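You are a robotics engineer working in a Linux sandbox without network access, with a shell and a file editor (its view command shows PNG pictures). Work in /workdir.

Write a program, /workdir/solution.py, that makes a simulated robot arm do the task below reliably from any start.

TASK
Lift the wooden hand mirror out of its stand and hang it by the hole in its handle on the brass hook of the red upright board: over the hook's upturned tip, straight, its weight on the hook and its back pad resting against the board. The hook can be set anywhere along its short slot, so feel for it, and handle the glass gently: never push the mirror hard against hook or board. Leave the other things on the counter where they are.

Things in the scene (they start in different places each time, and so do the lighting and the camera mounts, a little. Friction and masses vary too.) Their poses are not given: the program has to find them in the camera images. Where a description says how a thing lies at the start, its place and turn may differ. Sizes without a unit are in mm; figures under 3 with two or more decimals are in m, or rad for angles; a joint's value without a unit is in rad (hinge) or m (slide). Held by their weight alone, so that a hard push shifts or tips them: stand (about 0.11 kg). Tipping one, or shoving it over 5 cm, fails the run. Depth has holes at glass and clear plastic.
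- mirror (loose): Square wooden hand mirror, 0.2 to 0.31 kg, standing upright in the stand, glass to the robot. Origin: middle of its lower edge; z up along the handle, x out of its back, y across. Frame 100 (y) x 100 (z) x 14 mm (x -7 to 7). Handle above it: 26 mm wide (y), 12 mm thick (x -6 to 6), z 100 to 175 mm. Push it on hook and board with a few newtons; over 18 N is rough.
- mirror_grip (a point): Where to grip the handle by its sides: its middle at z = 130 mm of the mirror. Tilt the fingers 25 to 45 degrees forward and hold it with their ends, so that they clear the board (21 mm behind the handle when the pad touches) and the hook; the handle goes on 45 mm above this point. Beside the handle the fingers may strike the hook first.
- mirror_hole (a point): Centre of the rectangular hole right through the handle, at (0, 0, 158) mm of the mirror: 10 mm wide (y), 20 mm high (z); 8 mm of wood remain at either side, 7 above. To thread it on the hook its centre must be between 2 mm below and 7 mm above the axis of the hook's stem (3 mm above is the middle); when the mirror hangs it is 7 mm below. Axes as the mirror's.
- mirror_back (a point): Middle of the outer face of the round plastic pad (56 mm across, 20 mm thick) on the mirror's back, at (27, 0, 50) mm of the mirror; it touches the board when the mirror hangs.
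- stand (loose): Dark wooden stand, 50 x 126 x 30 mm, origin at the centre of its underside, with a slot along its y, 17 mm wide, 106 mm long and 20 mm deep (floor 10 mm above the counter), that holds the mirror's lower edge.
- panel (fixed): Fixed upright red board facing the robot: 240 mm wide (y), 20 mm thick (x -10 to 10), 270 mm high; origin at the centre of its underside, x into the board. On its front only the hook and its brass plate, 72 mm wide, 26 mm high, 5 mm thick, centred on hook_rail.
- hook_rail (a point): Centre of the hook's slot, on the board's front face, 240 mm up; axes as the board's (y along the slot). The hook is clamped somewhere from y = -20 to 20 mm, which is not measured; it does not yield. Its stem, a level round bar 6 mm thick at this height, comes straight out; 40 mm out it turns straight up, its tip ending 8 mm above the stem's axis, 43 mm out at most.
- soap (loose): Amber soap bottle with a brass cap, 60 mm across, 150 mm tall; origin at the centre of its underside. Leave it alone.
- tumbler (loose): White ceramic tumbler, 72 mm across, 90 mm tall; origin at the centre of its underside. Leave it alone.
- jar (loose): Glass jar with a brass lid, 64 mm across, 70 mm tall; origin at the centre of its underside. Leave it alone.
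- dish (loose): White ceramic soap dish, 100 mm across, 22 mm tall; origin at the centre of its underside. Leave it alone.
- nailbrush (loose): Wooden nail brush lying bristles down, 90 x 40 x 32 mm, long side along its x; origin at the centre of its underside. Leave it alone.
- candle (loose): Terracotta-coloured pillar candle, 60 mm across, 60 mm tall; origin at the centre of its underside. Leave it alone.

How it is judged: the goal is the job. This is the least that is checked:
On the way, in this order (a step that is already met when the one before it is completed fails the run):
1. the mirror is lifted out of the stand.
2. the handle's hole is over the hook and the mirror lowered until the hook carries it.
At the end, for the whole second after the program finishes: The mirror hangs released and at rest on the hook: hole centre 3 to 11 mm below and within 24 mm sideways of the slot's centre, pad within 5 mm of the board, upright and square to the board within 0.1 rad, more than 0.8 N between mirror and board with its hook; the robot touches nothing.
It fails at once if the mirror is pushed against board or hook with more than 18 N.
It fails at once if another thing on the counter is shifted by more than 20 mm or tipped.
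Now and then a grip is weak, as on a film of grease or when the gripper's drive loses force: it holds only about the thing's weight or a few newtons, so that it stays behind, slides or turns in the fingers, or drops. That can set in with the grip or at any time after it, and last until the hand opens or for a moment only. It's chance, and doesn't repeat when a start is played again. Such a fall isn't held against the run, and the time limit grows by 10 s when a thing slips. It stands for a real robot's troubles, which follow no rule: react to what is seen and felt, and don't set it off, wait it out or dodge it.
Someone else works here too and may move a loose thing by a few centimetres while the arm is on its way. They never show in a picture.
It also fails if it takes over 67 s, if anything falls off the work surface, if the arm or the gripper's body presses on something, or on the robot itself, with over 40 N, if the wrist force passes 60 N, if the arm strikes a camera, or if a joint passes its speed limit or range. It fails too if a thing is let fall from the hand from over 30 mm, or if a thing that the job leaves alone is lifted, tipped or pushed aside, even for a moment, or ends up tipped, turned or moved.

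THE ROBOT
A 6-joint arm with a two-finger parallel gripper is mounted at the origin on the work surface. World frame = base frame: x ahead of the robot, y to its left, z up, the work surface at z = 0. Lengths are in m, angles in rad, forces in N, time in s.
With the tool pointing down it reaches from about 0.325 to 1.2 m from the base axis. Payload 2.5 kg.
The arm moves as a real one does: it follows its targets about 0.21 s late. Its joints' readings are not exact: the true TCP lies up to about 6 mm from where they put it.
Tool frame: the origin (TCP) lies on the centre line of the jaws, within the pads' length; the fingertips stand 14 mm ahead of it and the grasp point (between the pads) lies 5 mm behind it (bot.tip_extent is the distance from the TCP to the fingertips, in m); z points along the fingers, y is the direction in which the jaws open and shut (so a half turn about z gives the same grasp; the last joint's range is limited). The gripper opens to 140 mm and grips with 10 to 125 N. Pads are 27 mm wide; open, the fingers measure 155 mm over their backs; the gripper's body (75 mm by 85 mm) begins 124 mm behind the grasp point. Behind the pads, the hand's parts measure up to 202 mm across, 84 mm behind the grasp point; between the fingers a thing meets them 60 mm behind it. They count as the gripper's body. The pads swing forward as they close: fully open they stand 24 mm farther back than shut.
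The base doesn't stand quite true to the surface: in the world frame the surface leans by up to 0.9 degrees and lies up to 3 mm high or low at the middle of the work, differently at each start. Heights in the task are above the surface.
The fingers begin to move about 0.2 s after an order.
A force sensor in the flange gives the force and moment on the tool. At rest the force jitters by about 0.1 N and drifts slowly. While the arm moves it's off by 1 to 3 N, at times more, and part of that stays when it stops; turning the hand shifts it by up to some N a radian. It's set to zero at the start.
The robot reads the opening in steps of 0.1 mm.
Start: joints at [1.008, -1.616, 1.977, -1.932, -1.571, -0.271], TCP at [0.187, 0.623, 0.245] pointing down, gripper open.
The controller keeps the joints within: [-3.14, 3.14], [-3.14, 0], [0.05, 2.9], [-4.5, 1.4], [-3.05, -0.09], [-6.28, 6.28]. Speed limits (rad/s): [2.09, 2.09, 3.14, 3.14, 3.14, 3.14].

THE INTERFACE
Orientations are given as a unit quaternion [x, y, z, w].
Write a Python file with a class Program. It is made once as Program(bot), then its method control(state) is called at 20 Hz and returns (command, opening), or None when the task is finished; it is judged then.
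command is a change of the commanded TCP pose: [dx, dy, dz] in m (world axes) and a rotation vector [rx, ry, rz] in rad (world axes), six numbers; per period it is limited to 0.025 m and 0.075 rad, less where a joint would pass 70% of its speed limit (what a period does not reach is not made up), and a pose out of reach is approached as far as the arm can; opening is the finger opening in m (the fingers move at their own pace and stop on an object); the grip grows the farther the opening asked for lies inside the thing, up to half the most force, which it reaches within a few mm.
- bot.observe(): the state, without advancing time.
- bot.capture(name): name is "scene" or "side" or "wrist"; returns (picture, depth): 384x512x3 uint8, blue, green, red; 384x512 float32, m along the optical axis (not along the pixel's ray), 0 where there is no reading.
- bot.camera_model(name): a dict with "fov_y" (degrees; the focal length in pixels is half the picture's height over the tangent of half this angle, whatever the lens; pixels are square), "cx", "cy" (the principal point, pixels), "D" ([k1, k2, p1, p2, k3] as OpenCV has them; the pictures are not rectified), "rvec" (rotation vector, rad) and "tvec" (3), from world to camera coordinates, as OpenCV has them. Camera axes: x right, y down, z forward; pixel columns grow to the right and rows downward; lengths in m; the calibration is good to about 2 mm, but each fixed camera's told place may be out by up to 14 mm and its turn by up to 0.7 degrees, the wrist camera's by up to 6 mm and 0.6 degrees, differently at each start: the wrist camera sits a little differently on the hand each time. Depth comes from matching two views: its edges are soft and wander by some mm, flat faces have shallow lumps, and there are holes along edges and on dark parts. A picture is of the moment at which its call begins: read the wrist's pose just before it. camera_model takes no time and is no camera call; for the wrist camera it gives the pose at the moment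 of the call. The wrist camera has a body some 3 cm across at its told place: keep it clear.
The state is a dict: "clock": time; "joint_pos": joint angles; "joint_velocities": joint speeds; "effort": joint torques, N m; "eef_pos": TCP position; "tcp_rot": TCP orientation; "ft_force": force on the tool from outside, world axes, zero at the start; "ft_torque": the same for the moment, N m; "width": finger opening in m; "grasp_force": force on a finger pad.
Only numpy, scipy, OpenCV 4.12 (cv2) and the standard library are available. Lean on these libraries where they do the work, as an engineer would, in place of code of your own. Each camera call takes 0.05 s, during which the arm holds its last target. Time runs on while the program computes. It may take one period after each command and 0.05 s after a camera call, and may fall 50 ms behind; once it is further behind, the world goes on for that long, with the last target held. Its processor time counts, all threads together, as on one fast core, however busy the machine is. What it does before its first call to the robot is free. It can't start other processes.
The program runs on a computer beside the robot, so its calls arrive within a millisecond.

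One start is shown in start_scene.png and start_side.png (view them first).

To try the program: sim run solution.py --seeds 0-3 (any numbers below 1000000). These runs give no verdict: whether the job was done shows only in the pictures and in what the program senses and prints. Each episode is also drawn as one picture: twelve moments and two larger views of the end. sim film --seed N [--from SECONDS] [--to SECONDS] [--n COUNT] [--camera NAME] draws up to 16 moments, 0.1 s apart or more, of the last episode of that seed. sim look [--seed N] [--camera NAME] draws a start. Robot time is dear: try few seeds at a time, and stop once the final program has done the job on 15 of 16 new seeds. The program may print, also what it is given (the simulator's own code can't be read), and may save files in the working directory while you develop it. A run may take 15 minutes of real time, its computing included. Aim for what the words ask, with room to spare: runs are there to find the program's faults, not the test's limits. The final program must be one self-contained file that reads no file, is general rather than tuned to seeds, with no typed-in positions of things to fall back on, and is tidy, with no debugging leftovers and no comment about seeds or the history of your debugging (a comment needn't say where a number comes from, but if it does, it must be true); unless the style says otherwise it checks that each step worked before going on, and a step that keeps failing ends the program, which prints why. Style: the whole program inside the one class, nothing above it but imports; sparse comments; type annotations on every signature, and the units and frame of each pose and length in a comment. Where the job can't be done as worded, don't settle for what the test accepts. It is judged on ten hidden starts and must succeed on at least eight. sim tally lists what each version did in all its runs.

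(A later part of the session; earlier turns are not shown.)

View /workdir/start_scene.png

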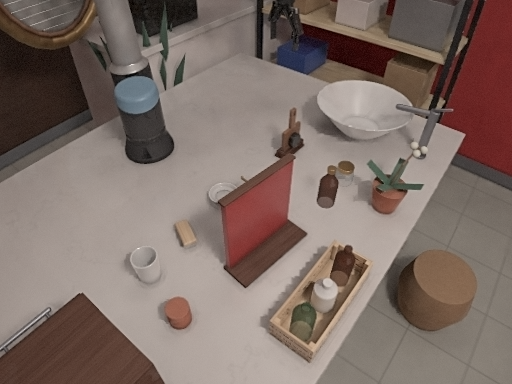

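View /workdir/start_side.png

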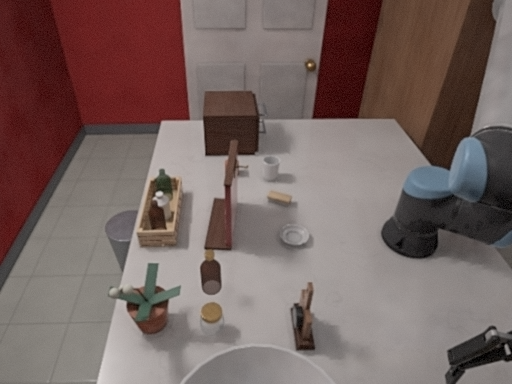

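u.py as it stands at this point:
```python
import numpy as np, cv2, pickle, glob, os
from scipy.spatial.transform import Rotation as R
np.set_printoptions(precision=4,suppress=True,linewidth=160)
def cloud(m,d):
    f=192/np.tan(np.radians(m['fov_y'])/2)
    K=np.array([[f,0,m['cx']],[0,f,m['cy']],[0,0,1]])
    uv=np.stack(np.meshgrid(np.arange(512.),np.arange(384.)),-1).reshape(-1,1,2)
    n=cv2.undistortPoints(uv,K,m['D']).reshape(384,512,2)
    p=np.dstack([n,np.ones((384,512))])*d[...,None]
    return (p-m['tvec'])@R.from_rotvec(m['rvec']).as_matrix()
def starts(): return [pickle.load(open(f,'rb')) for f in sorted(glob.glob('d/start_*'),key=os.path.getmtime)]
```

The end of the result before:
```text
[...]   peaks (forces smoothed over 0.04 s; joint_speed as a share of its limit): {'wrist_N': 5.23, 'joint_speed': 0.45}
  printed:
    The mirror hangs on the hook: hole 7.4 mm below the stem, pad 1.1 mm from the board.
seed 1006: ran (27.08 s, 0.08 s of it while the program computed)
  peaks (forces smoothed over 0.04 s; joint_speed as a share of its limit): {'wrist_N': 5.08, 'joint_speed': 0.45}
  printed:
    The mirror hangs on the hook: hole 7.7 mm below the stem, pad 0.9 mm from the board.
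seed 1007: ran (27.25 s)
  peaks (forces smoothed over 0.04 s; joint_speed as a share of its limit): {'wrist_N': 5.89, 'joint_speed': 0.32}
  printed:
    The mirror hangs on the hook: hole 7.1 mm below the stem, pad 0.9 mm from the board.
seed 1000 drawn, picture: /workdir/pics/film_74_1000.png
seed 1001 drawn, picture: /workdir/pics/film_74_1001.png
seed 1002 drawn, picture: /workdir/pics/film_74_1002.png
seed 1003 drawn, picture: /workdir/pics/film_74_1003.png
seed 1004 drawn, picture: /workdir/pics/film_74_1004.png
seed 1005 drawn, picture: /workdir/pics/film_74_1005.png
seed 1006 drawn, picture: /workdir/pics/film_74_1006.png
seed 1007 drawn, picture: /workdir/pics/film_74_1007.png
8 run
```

```bash
cd /workdir; sim run solution.py --seeds 1008-1015 | grep -v -e drawn -e printed; python3 - <<'E'
from u import *
F=[cv2.imread(glob.glob(f'pics/film_*_{s}.png')[0]) for s in range(1000,1016)]
I=[cv2.resize(f[675:],(660,248)) for f in F];I+=[I[0]*0]*2
cv2.imwrite('a.png',np.vstack([np.hstack(I[i:i+3]) for i in range(0,18,3)]))
I=[np.hstack([f[:225,30:270],f[450:675,930:1170]]) for f in F]
cv2.imwrite('b.png',np.vstack([np.hstack(I[i:i+4]) for i in range(0,16,4)]))
E
sim tally
```

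View /workdir/a.png

View /workdir/b.png

```text
seed 1008: ran (26.85 s)
  peaks (forces smoothed over 0.04 s; joint_speed as a share of its limit): {'wrist_N': 6.01, 'joint_speed': 0.45}
    The mirror hangs on the hook: hole 7.9 mm below the stem, pad 0.7 mm from the board.
seed 1009: ran (27.05 s, 0.05 s of it while the program computed)
  peaks (forces smoothed over 0.04 s; joint_speed as a share of its limit): {'wrist_N': 5.61, 'joint_speed': 0.46}
    The mirror hangs on the hook: hole 8.4 mm below the stem, pad 1.3 mm from the board.
seed 1010: ran (32.25 s, 0.05 s of it while the program computed)
  peaks (forces smoothed over 0.04 s; joint_speed as a share of its limit): {'wrist_N': 5.39, 'joint_speed': 0.58}
    The grip is weak; gripping again.
    The mirror hangs on the hook: hole 7.5 mm below the stem, pad 0.5 mm from the board.
seed 1011: ran (27.86 s, 0.11 s of it while the program computed)
  peaks (forces smoothed over 0.04 s; joint_speed as a share of its limit): {'wrist_N': 7.96, 'joint_speed': 0.44}
    The mirror hangs on the hook: hole 7.7 mm below the stem, pad 0.5 mm from the board.
seed 1012: ran (27.47 s, 0.17 s of it while the program computed)
  peaks (forces smoothed over 0.04 s; joint_speed as a share of its limit): {'wrist_N': 6.9, 'joint_speed': 0.5}
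    The mirror hangs on the hook: hole 7.6 mm below the stem, pad 0.6 mm from the board.
seed 1013: ran (29.57 s, 0.07 s of it while the program computed)
  peaks (forces smoothed over 0.04 s; joint_speed as a share of its limit): {'wrist_N': 7.08, 'joint_speed': 0.42}
    The mirror hangs on the hook: hole 7.6 mm below the stem, pad 1.0 mm from the board.
seed 1014: ran (27.6 s, 0.1 s of it while the program computed)
  peaks (forces smoothed over 0.04 s; joint_speed as a share of its limit): {'wrist_N': 5.18, 'joint_speed': 0.48}
    The mirror hangs on the hook: hole 7.5 mm below the stem, pad 0.7 mm from the board.
seed 1015: ran (28.12 s, 0.12 s of it while the program computed)
  peaks (forces smoothed over 0.04 s; joint_speed as a share of its limit): {'wrist_N': 5.77, 'joint_speed': 0.48}
    The mirror hangs on the hook: hole 7.4 mm below the stem, pad 0.5 mm from the board.
8 run
version 1, grab.py: 8 runs, on seeds 0-7; peak wrist force 0 N, highest fall 0 mm, largest shift of a thing to be left alone 0 mm
version 2, ex.py: 3 runs, on seeds 0-2; peak wrist force 4 N, highest fall 0 mm, largest shift of a thing to be left alone 0 mm
version 3, dev.py: 4 runs, on seeds 0-3; peak wrist force 8 N, highest fall 0 mm, largest shift of a thing to be left alone 0 mm
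version 4, dev.py: 10 runs, on seeds 4-13; peak wrist force 7 N, highest fall 0 mm, largest shift of a thing to be left alone 0 mm
version 5, dev.py: 6 runs, on seeds 20-25; peak wrist force 8 N, highest fall 53 mm, largest shift of a thing to be left alone 0 mm
version 6, dev.py: 9 runs, on seeds 30-38; peak wrist force 4 N, highest fall 67 mm, largest shift of a thing to be left alone 1 mm
version 7, dev.py: 6 runs, on seeds 30-35; peak wrist force 51 N, highest fall 71 mm, largest shift of a thing to be left alone 3 mm
version 8, dev.py: 8 runs, on seeds 40-47; peak wrist force 14 N, highest fall 68 mm, largest shift of a thing to be left alone 18 mm
version 9, dev.py: 3 runs, on seeds 45-47; peak wrist force 23 N, highest fall 72 mm, largest shift of a thing to be left alone 0 mm
version 10, dev.py: 5 runs, on seeds 50-54; peak wrist force 27 N, highest fall 61 mm, largest shift of a thing to be left alone 0 mm
version 11, dev.py: 4 runs, on seeds 0-3; peak wrist force 8 N, highest fall 0 mm, largest shift of a thing to be left alone 0 mm
version 12, solution.py as it stands: 16 runs, on seeds 1000-1015; peak wrist force 8 N, highest fall 1 mm, largest shift of a thing to be left alone 7 mm
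```

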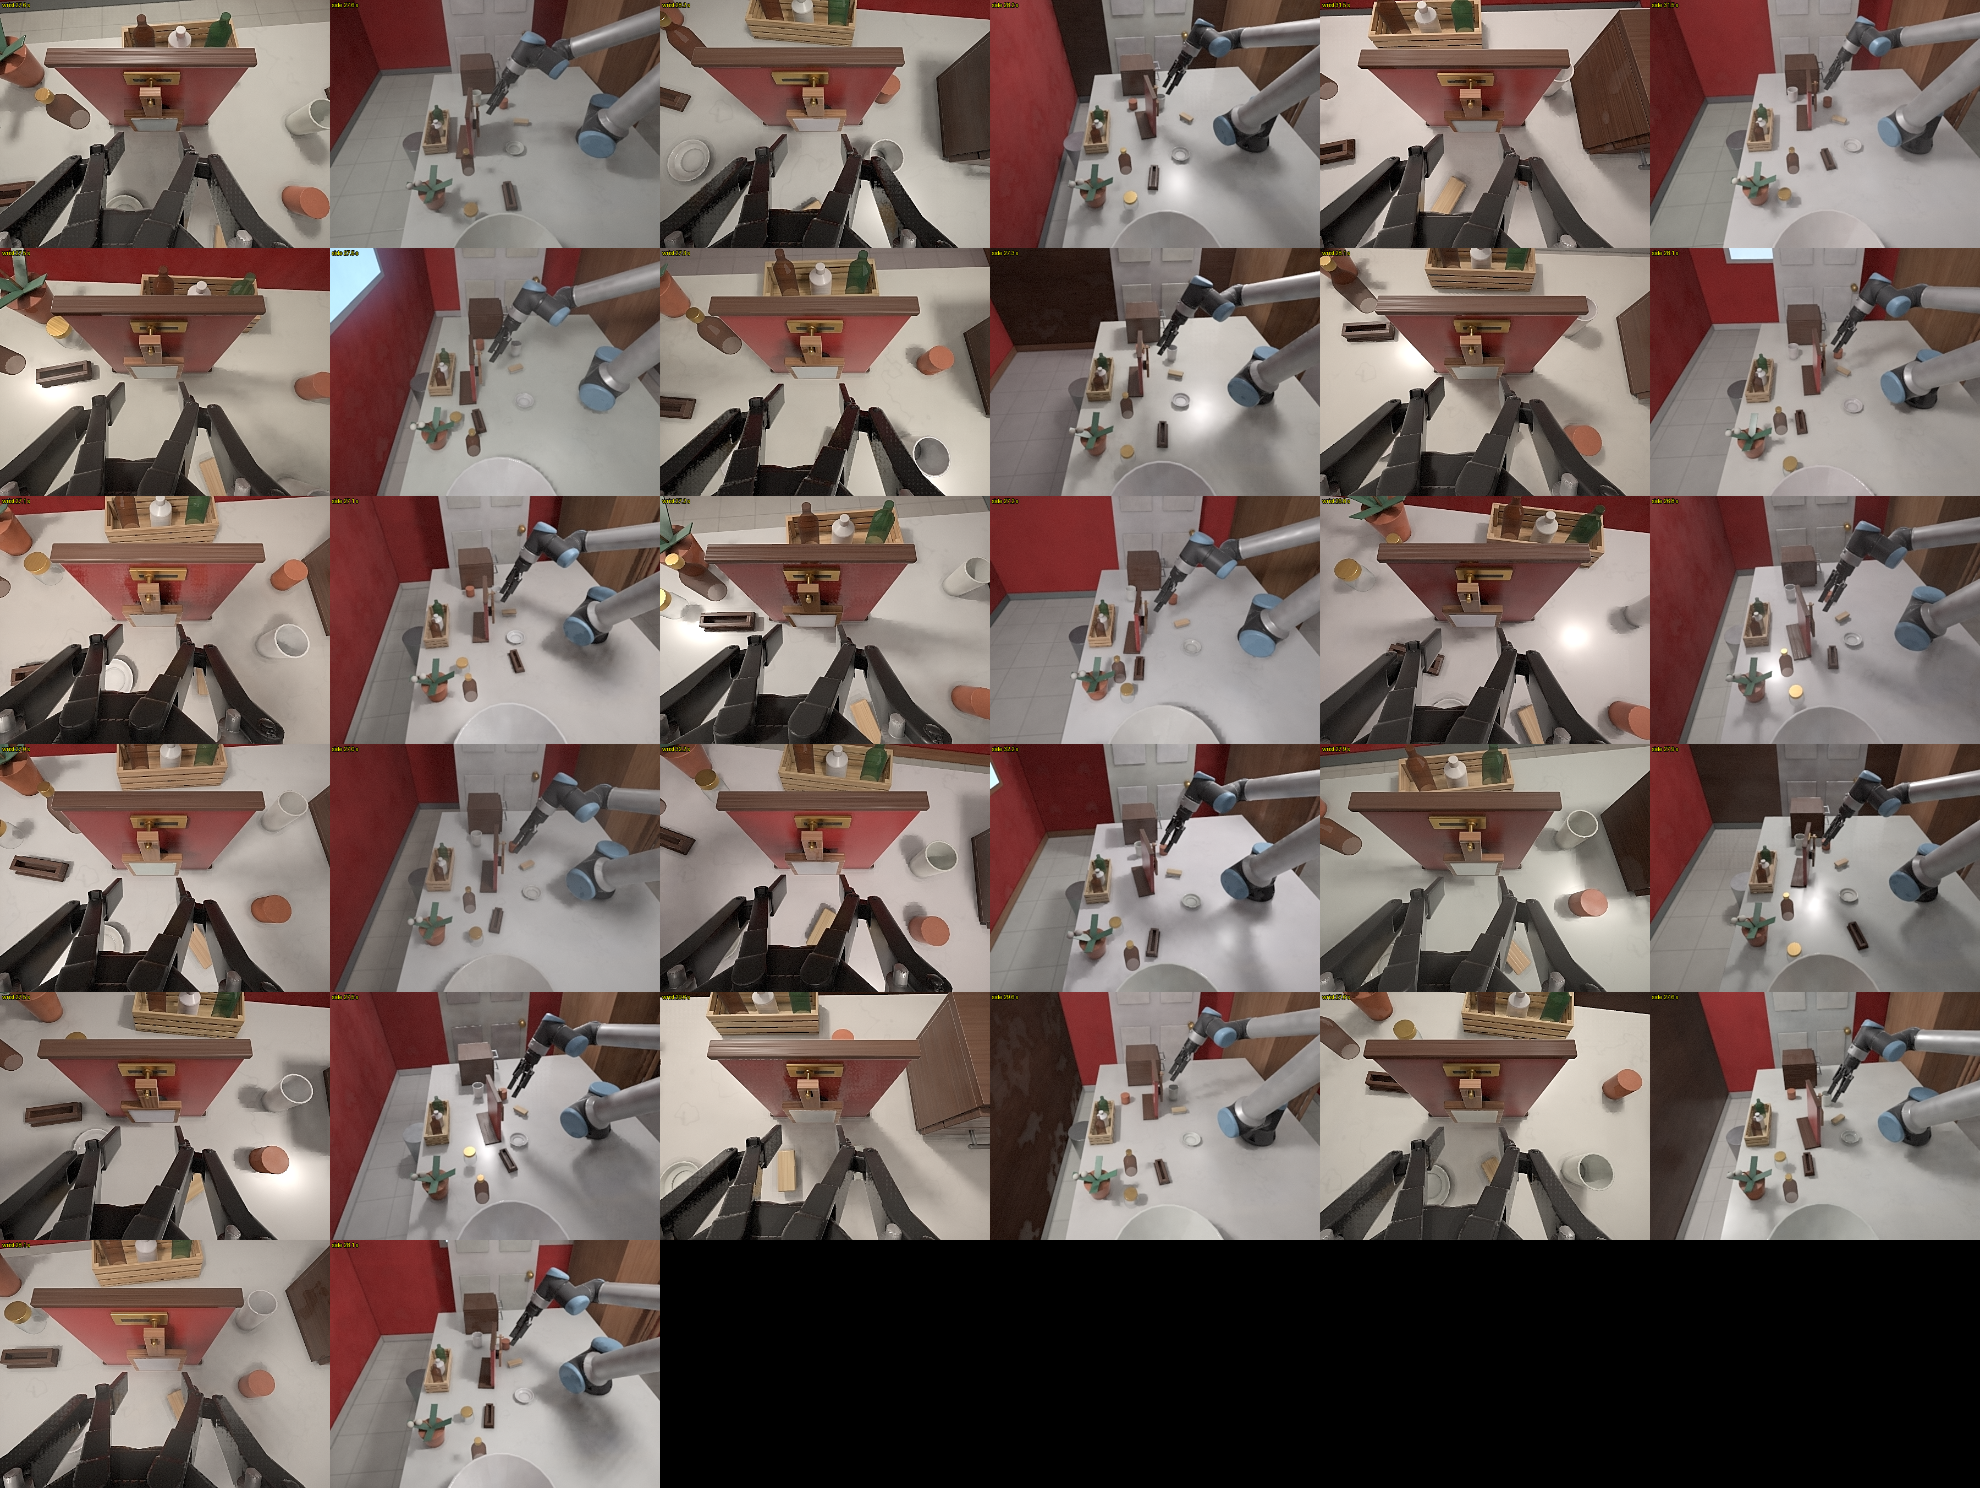

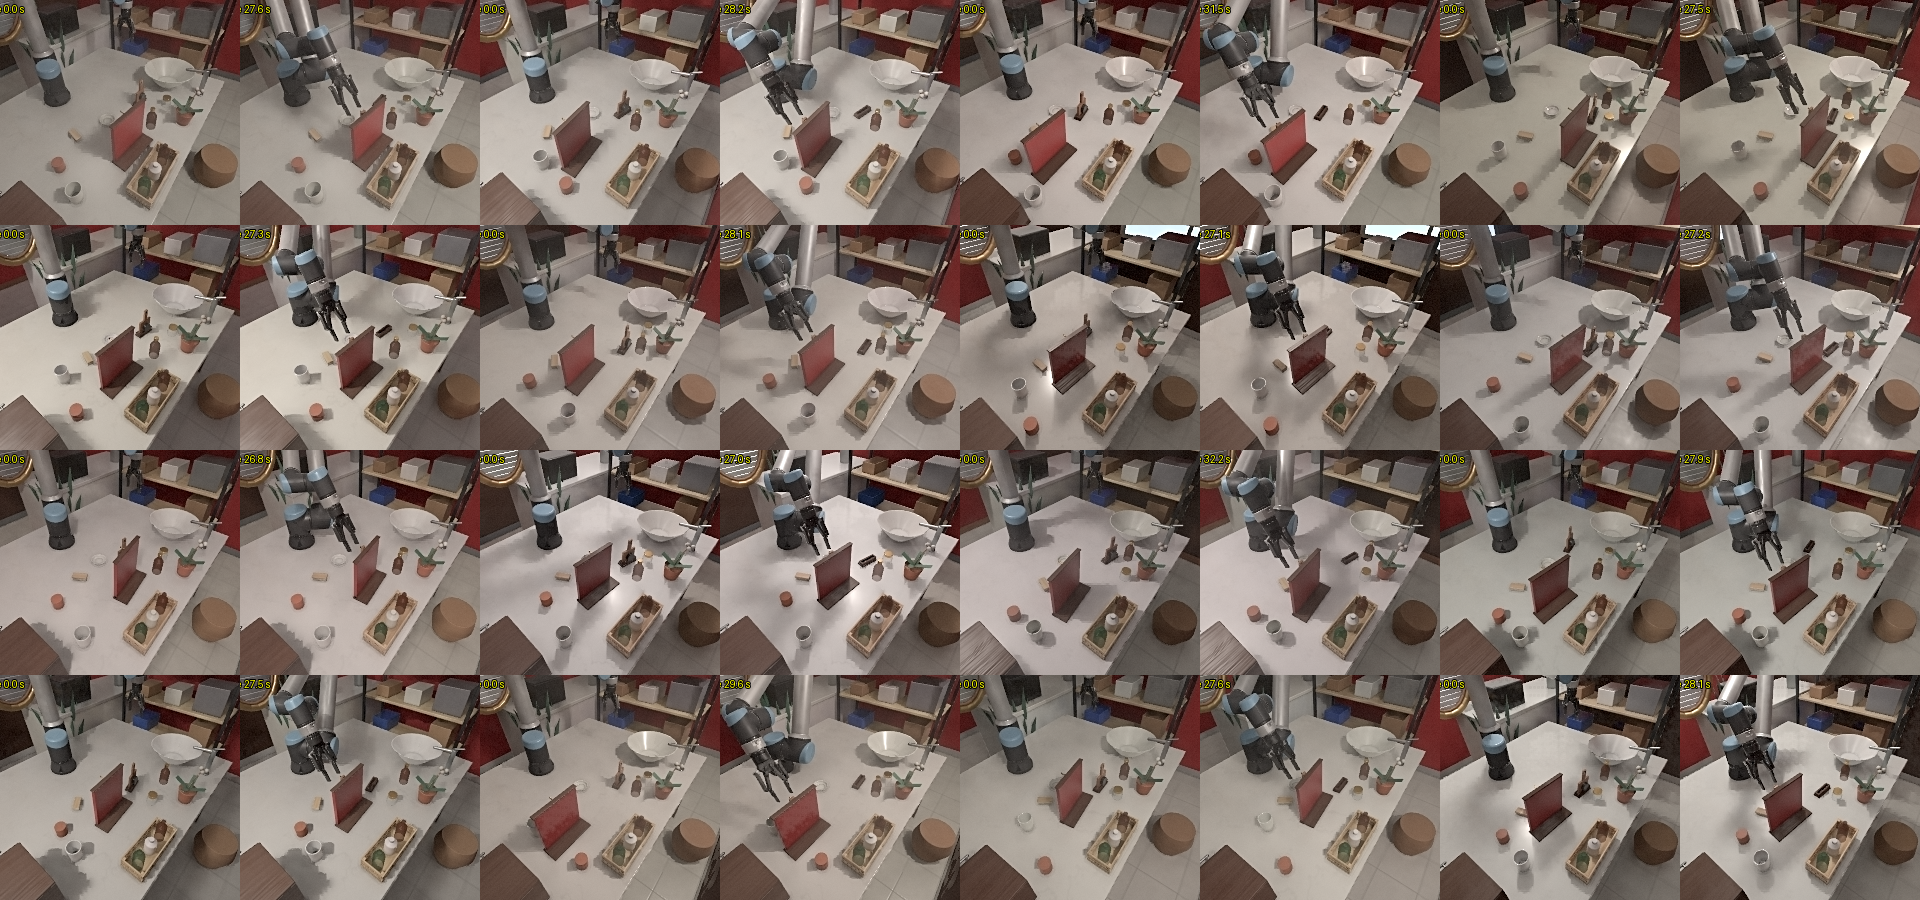

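```bash
cd /workdir; for s in 1013 1003; do sim film --seed $s --from 0 --to 15 --n 16 --camera side; done; sim film --seed 1013 --n 2 --camera side; python3 -c "
import cv2,glob,os
for f in sorted(glob.glob('pics/*'),key=os.path.getmtime)[-3:]: print(f,cv2.imread(f).shape)"
```

```text
picture: /workdir/pics/part_0_1013.png
picture: /workdir/pics/part_1_1003.png
picture: /workdir/pics/part_2_1013.png
pics/part_0_1013.png (900, 1200, 3)
pics/part_1_1003.png (900, 1200, 3)
pics/part_2_1013.png (450, 1200, 3)
```

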